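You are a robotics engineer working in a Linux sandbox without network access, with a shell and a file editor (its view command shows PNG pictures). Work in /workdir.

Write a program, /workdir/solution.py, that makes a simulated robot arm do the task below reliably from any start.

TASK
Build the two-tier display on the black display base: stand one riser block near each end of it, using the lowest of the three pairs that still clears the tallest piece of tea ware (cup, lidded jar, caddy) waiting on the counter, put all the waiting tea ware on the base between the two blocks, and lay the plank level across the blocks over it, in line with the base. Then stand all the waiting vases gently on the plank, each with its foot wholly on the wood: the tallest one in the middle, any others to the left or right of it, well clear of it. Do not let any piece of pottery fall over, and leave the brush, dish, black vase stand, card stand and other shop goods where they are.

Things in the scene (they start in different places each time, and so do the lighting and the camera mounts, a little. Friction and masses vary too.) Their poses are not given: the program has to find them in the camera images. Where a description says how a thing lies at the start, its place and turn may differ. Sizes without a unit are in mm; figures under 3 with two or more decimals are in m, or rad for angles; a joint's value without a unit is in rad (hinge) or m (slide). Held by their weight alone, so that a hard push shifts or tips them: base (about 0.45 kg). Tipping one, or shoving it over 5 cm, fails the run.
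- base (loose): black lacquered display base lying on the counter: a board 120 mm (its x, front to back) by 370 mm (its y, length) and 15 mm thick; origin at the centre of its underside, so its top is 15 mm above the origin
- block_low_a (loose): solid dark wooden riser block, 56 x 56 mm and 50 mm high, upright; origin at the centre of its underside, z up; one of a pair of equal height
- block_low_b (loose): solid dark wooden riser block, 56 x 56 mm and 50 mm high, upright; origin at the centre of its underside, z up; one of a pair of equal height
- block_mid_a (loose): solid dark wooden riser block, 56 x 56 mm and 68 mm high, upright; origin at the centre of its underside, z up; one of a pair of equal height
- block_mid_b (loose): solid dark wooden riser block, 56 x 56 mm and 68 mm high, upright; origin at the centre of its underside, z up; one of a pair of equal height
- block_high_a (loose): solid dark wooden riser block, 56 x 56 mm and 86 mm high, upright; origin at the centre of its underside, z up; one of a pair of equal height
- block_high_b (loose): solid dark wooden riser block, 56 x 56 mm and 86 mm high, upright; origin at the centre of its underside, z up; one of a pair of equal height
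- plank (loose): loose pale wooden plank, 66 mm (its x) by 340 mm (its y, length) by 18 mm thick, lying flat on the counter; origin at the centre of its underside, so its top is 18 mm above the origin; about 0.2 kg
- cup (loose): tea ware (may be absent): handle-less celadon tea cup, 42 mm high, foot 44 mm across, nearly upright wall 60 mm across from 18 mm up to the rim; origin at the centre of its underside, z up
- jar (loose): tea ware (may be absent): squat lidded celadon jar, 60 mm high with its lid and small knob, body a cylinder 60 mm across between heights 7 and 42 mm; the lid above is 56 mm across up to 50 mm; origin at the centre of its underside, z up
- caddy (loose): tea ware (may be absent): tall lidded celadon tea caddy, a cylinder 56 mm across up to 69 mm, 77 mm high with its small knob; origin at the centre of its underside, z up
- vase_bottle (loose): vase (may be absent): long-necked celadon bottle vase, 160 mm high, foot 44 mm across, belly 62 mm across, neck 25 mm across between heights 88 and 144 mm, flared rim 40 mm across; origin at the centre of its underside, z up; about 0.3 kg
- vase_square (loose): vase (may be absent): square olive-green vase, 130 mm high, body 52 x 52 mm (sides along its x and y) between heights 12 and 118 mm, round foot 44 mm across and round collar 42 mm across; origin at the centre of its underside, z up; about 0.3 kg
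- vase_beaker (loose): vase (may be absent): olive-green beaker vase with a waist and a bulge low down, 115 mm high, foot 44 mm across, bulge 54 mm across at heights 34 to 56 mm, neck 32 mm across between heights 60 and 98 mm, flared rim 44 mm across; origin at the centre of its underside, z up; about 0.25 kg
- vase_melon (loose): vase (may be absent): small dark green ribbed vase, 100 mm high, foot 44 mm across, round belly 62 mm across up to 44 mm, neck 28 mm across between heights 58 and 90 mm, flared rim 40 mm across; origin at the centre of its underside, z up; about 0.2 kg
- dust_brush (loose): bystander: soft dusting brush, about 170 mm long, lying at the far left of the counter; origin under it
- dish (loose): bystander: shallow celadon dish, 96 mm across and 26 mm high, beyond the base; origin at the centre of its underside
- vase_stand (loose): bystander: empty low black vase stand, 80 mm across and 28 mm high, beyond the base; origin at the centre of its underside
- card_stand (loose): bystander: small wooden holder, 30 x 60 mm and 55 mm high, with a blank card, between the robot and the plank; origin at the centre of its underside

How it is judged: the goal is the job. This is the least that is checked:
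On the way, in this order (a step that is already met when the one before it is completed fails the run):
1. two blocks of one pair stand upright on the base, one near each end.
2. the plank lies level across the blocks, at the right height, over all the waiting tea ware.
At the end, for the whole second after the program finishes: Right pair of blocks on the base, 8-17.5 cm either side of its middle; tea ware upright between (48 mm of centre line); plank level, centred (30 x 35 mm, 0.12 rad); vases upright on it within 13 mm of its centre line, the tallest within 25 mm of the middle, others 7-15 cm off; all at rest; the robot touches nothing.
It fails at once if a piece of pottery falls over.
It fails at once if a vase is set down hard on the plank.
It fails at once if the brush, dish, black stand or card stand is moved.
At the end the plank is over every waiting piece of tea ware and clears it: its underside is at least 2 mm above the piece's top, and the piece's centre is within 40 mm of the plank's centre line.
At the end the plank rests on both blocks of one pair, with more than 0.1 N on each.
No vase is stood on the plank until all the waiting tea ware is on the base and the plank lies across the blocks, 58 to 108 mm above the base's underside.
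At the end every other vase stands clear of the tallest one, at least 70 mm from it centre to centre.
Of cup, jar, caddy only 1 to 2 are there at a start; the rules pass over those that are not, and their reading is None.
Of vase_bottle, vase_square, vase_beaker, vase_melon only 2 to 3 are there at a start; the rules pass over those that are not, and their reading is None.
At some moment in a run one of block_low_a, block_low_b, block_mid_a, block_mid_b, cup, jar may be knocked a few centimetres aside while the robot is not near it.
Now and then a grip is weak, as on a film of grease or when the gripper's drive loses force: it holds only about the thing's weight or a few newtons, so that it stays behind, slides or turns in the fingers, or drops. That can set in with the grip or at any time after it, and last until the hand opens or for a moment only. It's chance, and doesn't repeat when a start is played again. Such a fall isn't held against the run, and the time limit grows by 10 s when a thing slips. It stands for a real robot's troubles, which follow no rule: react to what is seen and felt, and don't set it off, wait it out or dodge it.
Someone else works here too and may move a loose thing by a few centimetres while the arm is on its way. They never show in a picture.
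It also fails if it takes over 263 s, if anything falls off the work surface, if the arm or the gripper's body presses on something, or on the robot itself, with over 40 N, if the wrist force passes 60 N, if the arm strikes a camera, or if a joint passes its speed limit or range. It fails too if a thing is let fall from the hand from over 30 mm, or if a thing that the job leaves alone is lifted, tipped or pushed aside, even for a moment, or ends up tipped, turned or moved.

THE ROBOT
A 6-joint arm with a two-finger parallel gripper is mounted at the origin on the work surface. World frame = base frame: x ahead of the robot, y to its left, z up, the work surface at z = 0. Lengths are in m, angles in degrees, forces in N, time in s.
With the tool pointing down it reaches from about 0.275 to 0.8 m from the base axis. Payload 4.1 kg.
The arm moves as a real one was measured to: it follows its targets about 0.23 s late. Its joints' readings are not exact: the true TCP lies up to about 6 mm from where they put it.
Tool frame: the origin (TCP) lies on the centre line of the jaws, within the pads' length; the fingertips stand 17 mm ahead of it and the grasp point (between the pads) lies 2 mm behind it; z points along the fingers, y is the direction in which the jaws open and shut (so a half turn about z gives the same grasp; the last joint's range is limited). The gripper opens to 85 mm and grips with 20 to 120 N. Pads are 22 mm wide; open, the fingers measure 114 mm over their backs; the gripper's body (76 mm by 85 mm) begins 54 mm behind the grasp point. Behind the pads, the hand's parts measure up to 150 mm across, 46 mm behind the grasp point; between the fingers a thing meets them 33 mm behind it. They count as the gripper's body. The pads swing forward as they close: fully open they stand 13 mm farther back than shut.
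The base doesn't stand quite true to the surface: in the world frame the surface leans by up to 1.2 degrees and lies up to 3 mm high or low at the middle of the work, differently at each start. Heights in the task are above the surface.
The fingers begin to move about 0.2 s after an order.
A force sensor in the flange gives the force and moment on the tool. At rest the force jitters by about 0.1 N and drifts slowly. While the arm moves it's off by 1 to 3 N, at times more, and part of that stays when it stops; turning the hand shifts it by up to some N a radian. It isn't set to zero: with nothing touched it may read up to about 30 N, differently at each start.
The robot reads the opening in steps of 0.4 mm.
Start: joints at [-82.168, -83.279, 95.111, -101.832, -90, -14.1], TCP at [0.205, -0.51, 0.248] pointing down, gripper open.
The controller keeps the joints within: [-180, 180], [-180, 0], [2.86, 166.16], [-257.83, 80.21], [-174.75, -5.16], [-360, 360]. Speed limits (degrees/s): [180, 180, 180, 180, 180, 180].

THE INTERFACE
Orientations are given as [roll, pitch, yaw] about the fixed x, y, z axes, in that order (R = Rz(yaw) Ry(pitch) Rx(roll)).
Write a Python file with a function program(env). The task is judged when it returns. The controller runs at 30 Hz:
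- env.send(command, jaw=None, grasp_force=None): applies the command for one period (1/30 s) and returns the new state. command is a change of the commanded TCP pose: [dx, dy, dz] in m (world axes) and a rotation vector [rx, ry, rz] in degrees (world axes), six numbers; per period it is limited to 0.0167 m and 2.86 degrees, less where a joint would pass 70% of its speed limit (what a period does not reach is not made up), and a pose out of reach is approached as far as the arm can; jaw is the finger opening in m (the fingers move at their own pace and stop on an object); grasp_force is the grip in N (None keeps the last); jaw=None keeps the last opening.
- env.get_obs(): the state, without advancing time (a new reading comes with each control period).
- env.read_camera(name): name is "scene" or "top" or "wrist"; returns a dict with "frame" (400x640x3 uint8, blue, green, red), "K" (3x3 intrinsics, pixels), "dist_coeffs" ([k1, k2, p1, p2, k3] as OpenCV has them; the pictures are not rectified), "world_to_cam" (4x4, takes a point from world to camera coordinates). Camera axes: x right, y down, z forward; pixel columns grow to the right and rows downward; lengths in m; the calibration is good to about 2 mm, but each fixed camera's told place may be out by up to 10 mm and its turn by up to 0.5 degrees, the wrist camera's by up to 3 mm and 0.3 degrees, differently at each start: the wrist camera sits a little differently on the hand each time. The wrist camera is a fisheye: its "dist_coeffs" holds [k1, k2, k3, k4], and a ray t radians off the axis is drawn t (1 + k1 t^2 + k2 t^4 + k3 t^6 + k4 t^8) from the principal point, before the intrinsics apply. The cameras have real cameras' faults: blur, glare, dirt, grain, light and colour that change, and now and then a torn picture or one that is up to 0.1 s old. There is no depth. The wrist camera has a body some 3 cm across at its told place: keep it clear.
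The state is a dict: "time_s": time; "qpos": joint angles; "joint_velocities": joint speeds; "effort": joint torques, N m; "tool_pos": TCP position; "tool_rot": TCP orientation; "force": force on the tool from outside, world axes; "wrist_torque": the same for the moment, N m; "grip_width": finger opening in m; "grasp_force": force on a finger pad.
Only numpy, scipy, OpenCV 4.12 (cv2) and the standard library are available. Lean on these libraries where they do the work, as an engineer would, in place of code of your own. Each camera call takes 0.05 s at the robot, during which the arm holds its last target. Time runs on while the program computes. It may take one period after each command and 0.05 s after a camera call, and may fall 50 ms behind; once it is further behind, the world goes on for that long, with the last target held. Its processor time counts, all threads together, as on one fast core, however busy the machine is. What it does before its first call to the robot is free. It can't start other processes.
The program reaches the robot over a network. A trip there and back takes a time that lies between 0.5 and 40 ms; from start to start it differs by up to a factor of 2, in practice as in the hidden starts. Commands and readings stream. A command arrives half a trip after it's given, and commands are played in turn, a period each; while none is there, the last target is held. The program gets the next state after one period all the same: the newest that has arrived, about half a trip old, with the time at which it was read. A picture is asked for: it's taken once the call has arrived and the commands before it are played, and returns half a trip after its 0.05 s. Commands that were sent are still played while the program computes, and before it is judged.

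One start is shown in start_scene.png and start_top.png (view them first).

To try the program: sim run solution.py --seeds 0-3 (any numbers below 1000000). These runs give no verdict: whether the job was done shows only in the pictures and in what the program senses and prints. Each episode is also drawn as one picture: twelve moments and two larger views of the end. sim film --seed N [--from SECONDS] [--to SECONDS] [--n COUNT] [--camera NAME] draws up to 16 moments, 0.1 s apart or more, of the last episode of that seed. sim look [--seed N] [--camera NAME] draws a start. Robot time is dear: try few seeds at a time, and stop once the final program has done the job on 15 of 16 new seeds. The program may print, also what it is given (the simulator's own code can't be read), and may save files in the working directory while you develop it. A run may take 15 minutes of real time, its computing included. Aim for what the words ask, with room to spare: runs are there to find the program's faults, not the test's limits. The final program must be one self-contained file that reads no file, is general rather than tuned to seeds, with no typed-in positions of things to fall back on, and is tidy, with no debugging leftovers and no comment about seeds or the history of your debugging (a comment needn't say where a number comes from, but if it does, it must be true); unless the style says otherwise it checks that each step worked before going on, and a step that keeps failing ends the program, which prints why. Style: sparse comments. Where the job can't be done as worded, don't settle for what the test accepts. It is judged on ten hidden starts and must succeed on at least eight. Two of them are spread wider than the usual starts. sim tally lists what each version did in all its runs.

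View /workdir/start_scene.png

View /workdir/start_top.png

```bash
cd /workdir; ls -la; sim --help; sim run --help; sim look --help; sim film --help; nproc; python3 -V; python3 -c "import scipy,numpy;print(scipy.__version__,numpy.__version__)"
```

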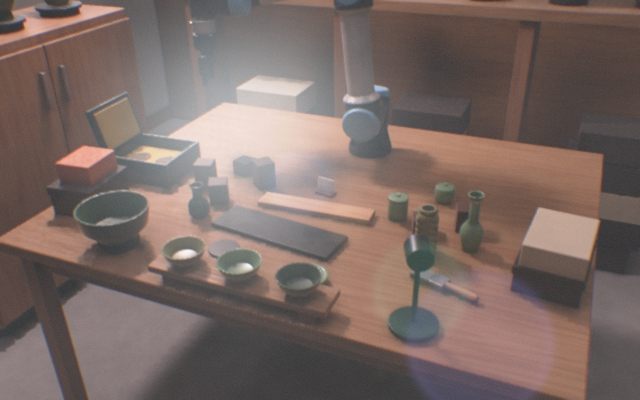

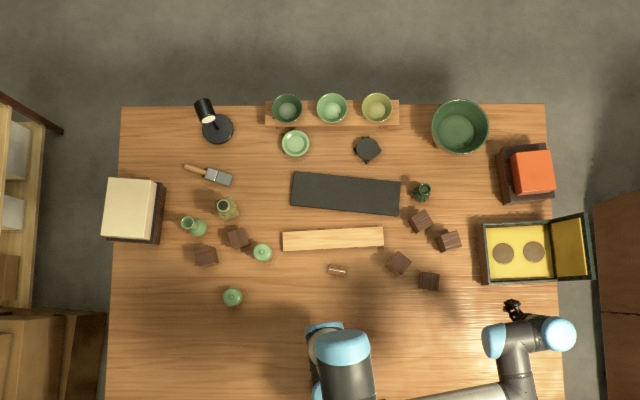

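```text
total 680
drwxr-xr-x  3 agent agent   4096 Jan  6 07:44 .
drwxr-xr-x 23 root  root    4096 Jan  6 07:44 ..
drwxr-xr-x  2 agent agent   4096 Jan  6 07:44 pics
-rw-r--r--  1 agent agent 343074 Jan  1  1970 start_scene.png
-rw-r--r--  1 agent agent 336758 Jan  1  1970 start_top.png
usage: sim [-h] {run,look,film,tally} ...

positional arguments:
  {run,look,film,tally}

options:
  -h, --help            show this help message and exit
usage: sim run [-h] [--seeds SEEDS] [--film] program

positional arguments:
  program

options:
  -h, --help     show this help message and exit
  --seeds SEEDS
  --film
usage: sim look [-h] [--seed SEED] [--camera CAMERA]

options:
  -h, --help       show this help message and exit
  --seed SEED
  --camera CAMERA
usage: sim film [-h] [--seed SEED] [--from START] [--to STOP] [--n N]
                [--camera CAMERA]

options:
  -h, --help       show this help message and exit
  --seed SEED
  --from START
  --to STOP
  --n N
  --camera CAMERA
4
Python 3.13.15
1.16.1 2.3.5
```

```bash
cd /workdir; for s in 0 1 2 3 4 5; do sim look --seed $s --camera top; done; sim look --seed 0 --camera wrist; sim look --seed 0; ls -la pics; sim tally; python3 -c "import matplotlib" ; pip list 2>/dev/null
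```

```text
picture: /workdir/pics/look_1.png
picture: /workdir/pics/look_2.png
picture: /workdir/pics/look_3.png
picture: /workdir/pics/look_4.png
picture: /workdir/pics/look_5.png
picture: /workdir/pics/look_6.png
picture: /workdir/pics/look_7.png
picture: /workdir/pics/look_8.png
total 2936
drwxr-xr-x 2 agent agent   4096 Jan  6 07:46 .
drwxr-xr-x 3 agent agent   4096 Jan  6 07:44 ..
-rw-r--r-- 1 agent agent 329146 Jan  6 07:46 look_1.png
-rw-r--r-- 1 agent agent 328040 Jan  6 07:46 look_2.png
-rw-r--r-- 1 agent agent 421937 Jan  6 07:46 look_3.png
-rw-r--r-- 1 agent agent 352469 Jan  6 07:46 look_4.png
-rw-r--r-- 1 agent agent 329170 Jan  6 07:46 look_5.png
-rw-r--r-- 1 agent agent 327772 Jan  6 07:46 look_6.png
-rw-r--r-- 1 agent agent 405205 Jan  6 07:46 look_7.png
-rw-r--r-- 1 agent agent 480740 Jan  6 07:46 look_8.png
no runs yet
Traceback (most recent call last):
  File "<string>", line 1, in <module>
    import matplotlib
ModuleNotFoundError: No module named 'matplotlib'
```

```bash
cd /workdir; python3 -c "
import cv2,numpy as np
I=[cv2.imread(f'pics/look_{i}.png') for i in range(1,9)]
print([i.shape for i in I])
cv2.imwrite('m.png',np.vstack([np.hstack(I[i:i+2]) for i in range(0,8,2)]))"
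```

View /workdir/m.png

```text
[(400, 640, 3), (400, 640, 3), (400, 640, 3), (400, 640, 3), (400, 640, 3), (400, 640, 3), (400, 640, 3), (400, 640, 3)]
```

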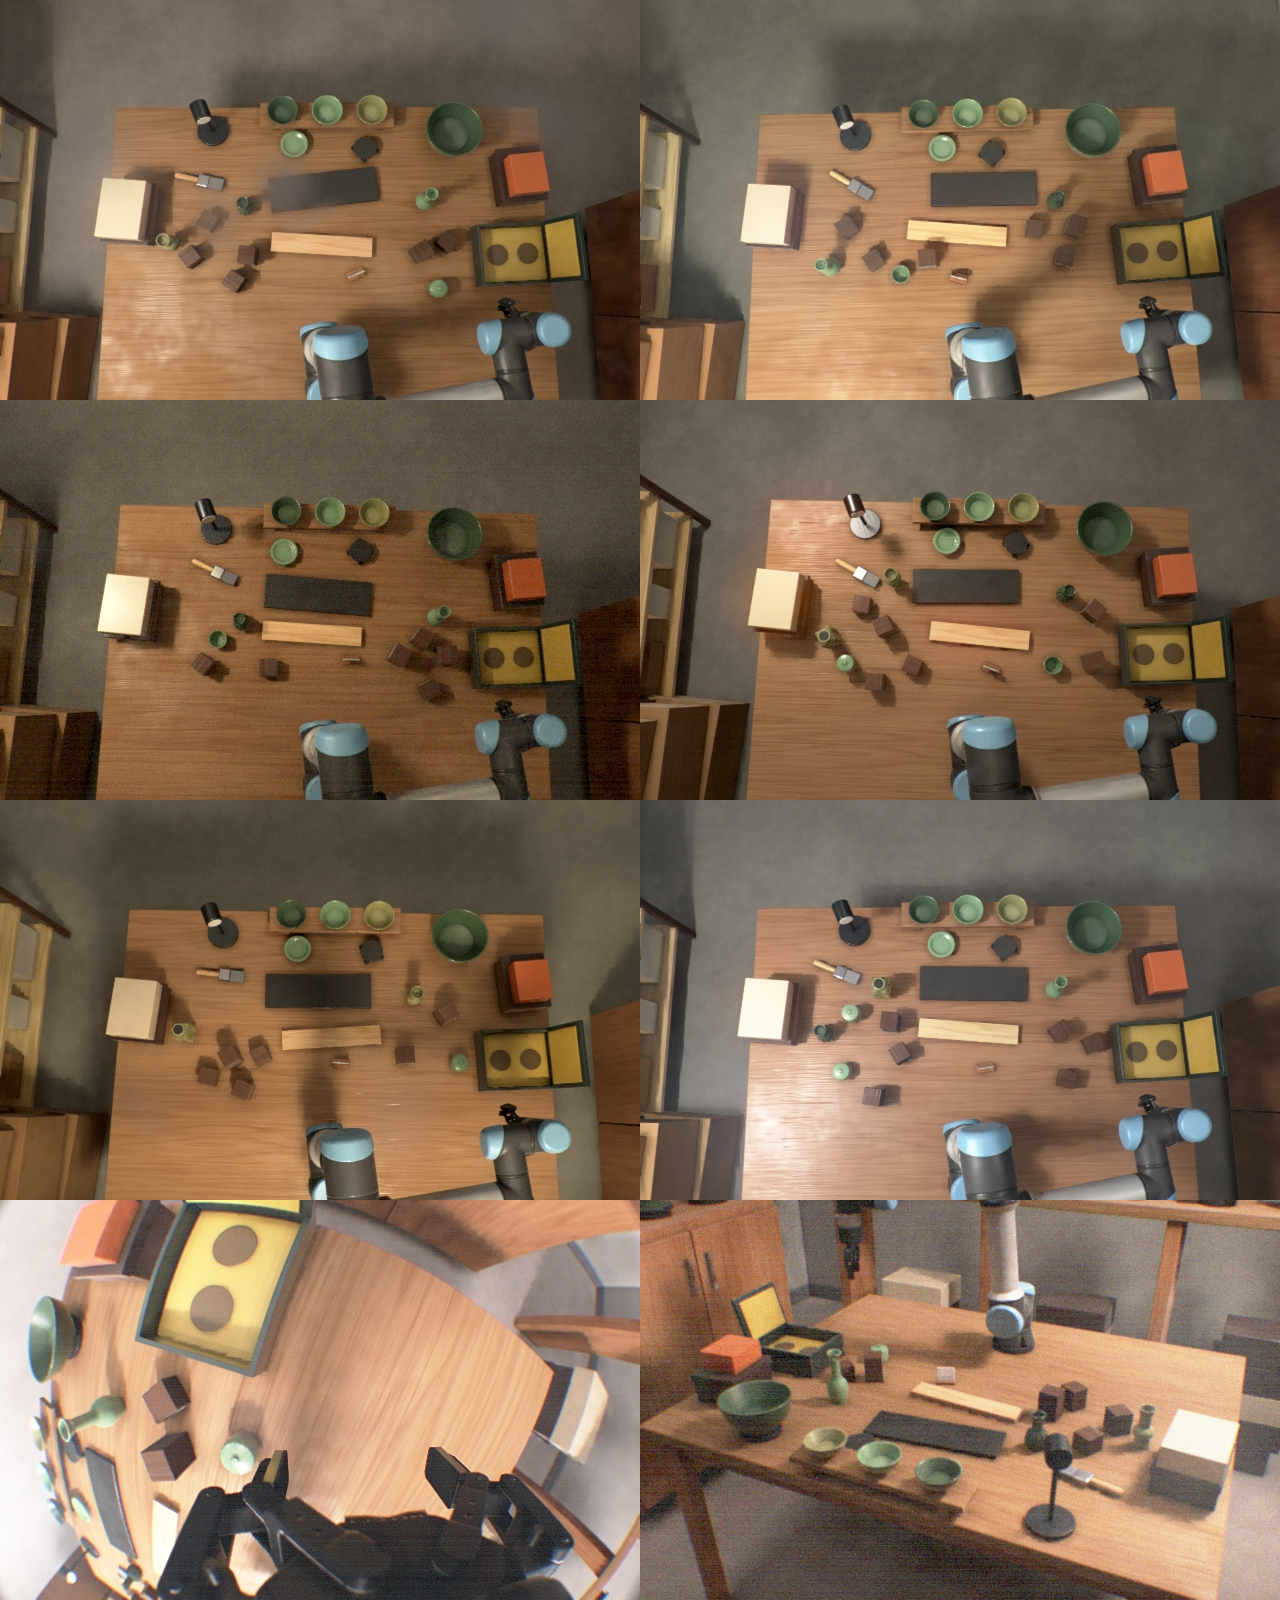

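```bash
mkdir -p /workdir/dev/data; cd /workdir; cat > dev/probe.py <<'E'
import numpy as np, pickle, time
from scipy.spatial.transform import Rotation as Rot
def program(env):
    np.set_printoptions(precision=4,suppress=True)
    o=env.get_obs(); print(o)
    for n in ('top','scene','wrist'):
        c=env.read_camera(n); print(n,c.keys(),c['K'],c['dist_coeffs'],np.linalg.inv(c['world_to_cam']))
    T=np.eye(4);T[:3,:3]=Rot.from_euler('xyz',o['tool_rot'],degrees=True).as_matrix();T[:3,3]=o['tool_pos']
    print(np.linalg.inv(T)@np.linalg.inv(c['world_to_cam']))
    for j in (0.0,0.085):
        for i in range(40):
            o=env.send([0]*6,jaw=j,grasp_force=40); print(round(o['time_s'],3),o['grip_width'],o['grasp_force'],o['force'])
E
sim run dev/probe.py --seeds 0
```

```text
seed 0: ran (4.13 s)
  peaks (forces smoothed over 0.04 s; joint_speed as a share of its limit): {'wrist_N': 0.08, 'joint_speed': 0.0}
  printed:
    {'time_s': 0.0, 'qpos': array([ -82.169 ,  -83.2801,   95.1128, -101.8316,  -90.0002,  -14.103 ]), 'joint_velocities': array([ 0.0327, -0.0271, -0.1175,  0.0104, -0.117 ,  0.0054]), 'effort': array([ -0.1889, -27.7086, -22.6945,  -2.5319,   0.0012,   0.0055]), 'tool_pos': array([ 0.2054, -0.5102,  0.2483]), 'tool_rot': array([-179.9999,    0.0012,  -68.066 ]), 'force': array([ 3.248 ,  5.9309, -9.9144]), 'wrist_torque': array([ 0.1891, -0.0157,  0.0535]), 'grasp_force': 0.0, 'grip_width': 0.08532000000000001}
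    top dict_keys(['frame', 'K', 'dist_coeffs', 'world_to_cam']) [[507.       0.     324.6111]
     [  0.     507.     216.1667]
     [  0.       0.       1.    ]] [-0.0055  0.      0.      0.      0.    ] [[-0.0102 -0.9872  0.1589  0.2844]
     [-0.9999  0.0118  0.0091 -0.0057]
     [-0.0108 -0.1588 -0.9872  1.7181]
     [ 0.      0.      0.      1.    ]]
    scene dict_keys(['frame', 'K', 'dist_coeffs', 'world_to_cam']) [[605.8   0.  314.7]
     [  0.  605.8 211.4]
     [  0.    0.    1. ]] [0.0078 0.     0.     0.     0.    ] [[-0.4161  0.4523 -0.7889  1.8734]
     [ 0.9091  0.2273 -0.3491  0.6217]
     [ 0.0214 -0.8624 -0.5057  0.8935]
     [ 0.      0.      0.      1.    ]]
    wrist dict_keys(['frame', 'K', 'dist_coeffs', 'world_to_cam']) [[246.688   0.    319.104]
     [  0.    246.68  209.38 ]
     [  0.      0.      1.   ]] [-0.0226  0.0027 -0.0017 -0.    ] [[-0.9278 -0.3597 -0.0987  0.2531]
     [-0.373   0.8954  0.243  -0.5623]
     [ 0.001   0.2623 -0.965   0.3733]
     [ 0.      0.      0.      1.    ]]
    [[-0.0006 -0.965  -0.2623  0.0662]
     [ 1.     -0.0009  0.0008 -0.0247]
     [-0.001  -0.2623  0.965  -0.125 ]
     [ 0.      0.      0.      1.    ]]
    0.192 0.08532000000000001 0.0 [ 3.3274  5.9576 -9.9019]
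    0.225 0.08532000000000001 0.0 [  3.4261   5.9581 -10.0336]
    0.258 0.08532000000000001 0.0 [ 3.2069  6.066  -9.8736]
    0.292 0.08532000000000001 0.0 [  3.3842   5.7202 -10.0196]
    0.325 0.08532000000000001 0.0 [ 3.2176  6.035  -9.8771]
    0.358 0.08532000000000001 0.0 [ 3.2731  5.5832 -9.9088]
    0.392 0.08216 0.0 [ 3.2937  5.9014 -9.9991]
    0.425 0.077815 0.0 [ 3.1807  5.8951 -9.9015]
    0.458 0.073075 0.0 [ 3.2745  5.7703 -9.8683]
    0.492 0.06873 0.0 [  3.1924   5.997  -10.021 ]
    0.525 0.06399 0.0 [  3.2177   5.8652 -10.066 ]
    0.558 0.058855 0.0 [ 3.0186  5.8264 -9.8804]
    0.592 0.054115 0.0 [  3.1199   6.0682 -10.0589]
    0.625 0.04898 0.0 [ 3.1499  5.9054 -9.9866]
    0.658 0.043845 0.0 [ 3.1362  5.8812 -9.9254]
    0.692 0.03871 0.0 [ 3.1104  5.8751 -9.8644]
    0.725 0.033575 0.0 [ 3.2773  5.8235 -9.9812]
    0.758 0.028045 0.0 [ 3.2301  5.9751 -9.8786]
    0.792 0.02291 0.0 [ 3.313   5.9692 -9.9768]
    0.825 0.01738 0.0 [  3.1663   5.8667 -10.0331]
    0.858 0.012245 0.0 [ 3.2406  5.6706 -9.8779]
    0.892 0.00711 0.0 [ 3.352   5.811  -9.8423]
    0.925 0.001975 0.0 [  3.2475   5.9392 -10.0079]
    0.958 0.000395 0.0 [ 3.1438  5.9426 -9.7003]
    0.992 0.0 0.0 [ 3.2903  5.9107 -9.898 ]
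    1.025 0.0 0.0 [  3.5452   5.9746 -10.131 ]
    1.058 0.0 0.0 [  3.133    5.8432 -10.027 ]
    1.092 0.0 0.0 [ 3.3245  6.0246 -9.8677]
    1.125 0.0 0.0 [ 3.1718  5.8329 -9.9581]
    1.158 0.0 0.0 [  3.2336   5.7024 -10.0091]
    1.192 0.0 0.0 [ 3.1383  5.7789 -9.8597]
    1.225 0.0 0.0 [ 3.3399  5.7883 -9.7831]
    1.258 0.0 0.0 [ 3.3317  5.8879 -9.9196]
    1.292 0.0 0.0 [ 3.324   5.7661 -9.9774]
    1.325 0.0 0.0 [ 3.2786  5.8268 -9.9701]
    1.358 0.0 0.0 [ 3.2172  5.7952 -9.9899]
    1.392 0.0 0.0 [ 3.0234  5.7962 -9.9358]
    1.425 0.0 0.0 [ 3.2808  6.0588 -9.9446]
    1.458 0.0 0.0 [  3.2207   5.8401 -10.1718]
    1.492 0.0 0.0 [  3.2569   5.8115 -10.0193]
    1.525 0.0 0.0 [ 3.1296  5.8491 -9.8615]
    1.558 0.0 0.0 [  3.1939   5.8047 -10.0488]
    1.592 0.0 0.0 [ 3.3206  5.8408 -9.8451]
    1.625 0.0 0.0 [ 3.2407  5.8326 -9.7233]
    1.658 0.0 0.0 [ 3.3899  5.8911 -9.8464]
    1.692 0.0 0.0 [  3.318    5.9    -10.0899]
    1.725 0.003555 0.0 [  3.2323   5.988  -10.0119]
    1.758 0.008295 0.0 [ 3.3894  5.7159 -9.9035]
    1.792 0.013430000000000001 0.0 [ 3.3153  6.0463 -9.9524]
    1.825 0.01817 0.0 [ 3.3443  5.8848 -9.7814]
    1.858 0.023305 0.0 [ 3.1553  5.71   -9.9553]
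    1.892 0.02844 0.0 [ 3.4114  5.9578 -9.8055]
    1.925 0.03318 0.0 [ 3.5293  5.9793 -9.9547]
    1.958 0.038315 0.0 [ 3.3072  5.8446 -9.8716]
    1.992 0.043055 0.0 [ 3.3213  6.0739 -9.8578]
    2.025 0.048190000000000004 0.0 [ 3.2091  6.0566 -9.8907]
    2.058 0.053325 0.0 [ 3.3405  6.0291 -9.8742]
    2.092 0.058065 0.0 [  3.3938   5.7996 -10.0333]
    2.125 0.062805 0.0 [  3.2364   5.8652 -10.052 ]
    2.158 0.06754500000000001 0.0 [ 3.2235  6.0355 -9.9506]
    2.192 0.072285 0.0 [  3.1781   5.8554 -10.112 ]
    2.225 0.07663 0.0 [ 3.2374  6.0755 -9.9116]
    2.258 0.080975 0.0 [  3.3646   5.932  -10.0824]
    2.292 0.08453000000000001 0.0 [ 3.1767  6.1401 -9.9825]
    2.325 0.084925 0.0 [  3.3516   5.8239 -10.074 ]
    2.358 0.084925 0.0 [  3.328    6.1876 -10.0619]
    2.392 0.084925 0.0 [  3.4596   5.9205 -10.2558]
    2.425 0.084925 0.0 [  3.2599   6.0163 -10.0124]
    2.458 0.084925 0.0 [  3.5292   5.9626 -10.0285]
    2.492 0.084925 0.0 [  3.3386   5.8066 -10.0921]
    2.525 0.084925 0.0 [  3.2981   5.9014 -10.0093]
    2.558 0.084925 0.0 [ 3.3694  5.9762 -9.9257]
    2.592 0.084925 0.0 [  3.3475   6.0168 -10.1237]
    2.625 0.084925 0.0 [  3.4213   5.777  -10.0313]
    2.658 0.084925 0.0 [ 3.365   6.0339 -9.9243]
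    2.692 0.084925 0.0 [  3.4029   6.0402 -10.0629]
    2.725 0.084925 0.0 [  3.2679   5.9857 -10.2545]
    2.758 0.084925 0.0 [  3.3084   6.0295 -10.0749]
    2.792 0.084925 0.0 [  3.3749   6.1227 -10.0219]
    2.825 0.084925 0.0 [  3.3595   5.9407 -10.1095]
seed 0 drawn, picture: /workdir/pics/film_1_0.png
1 run
```

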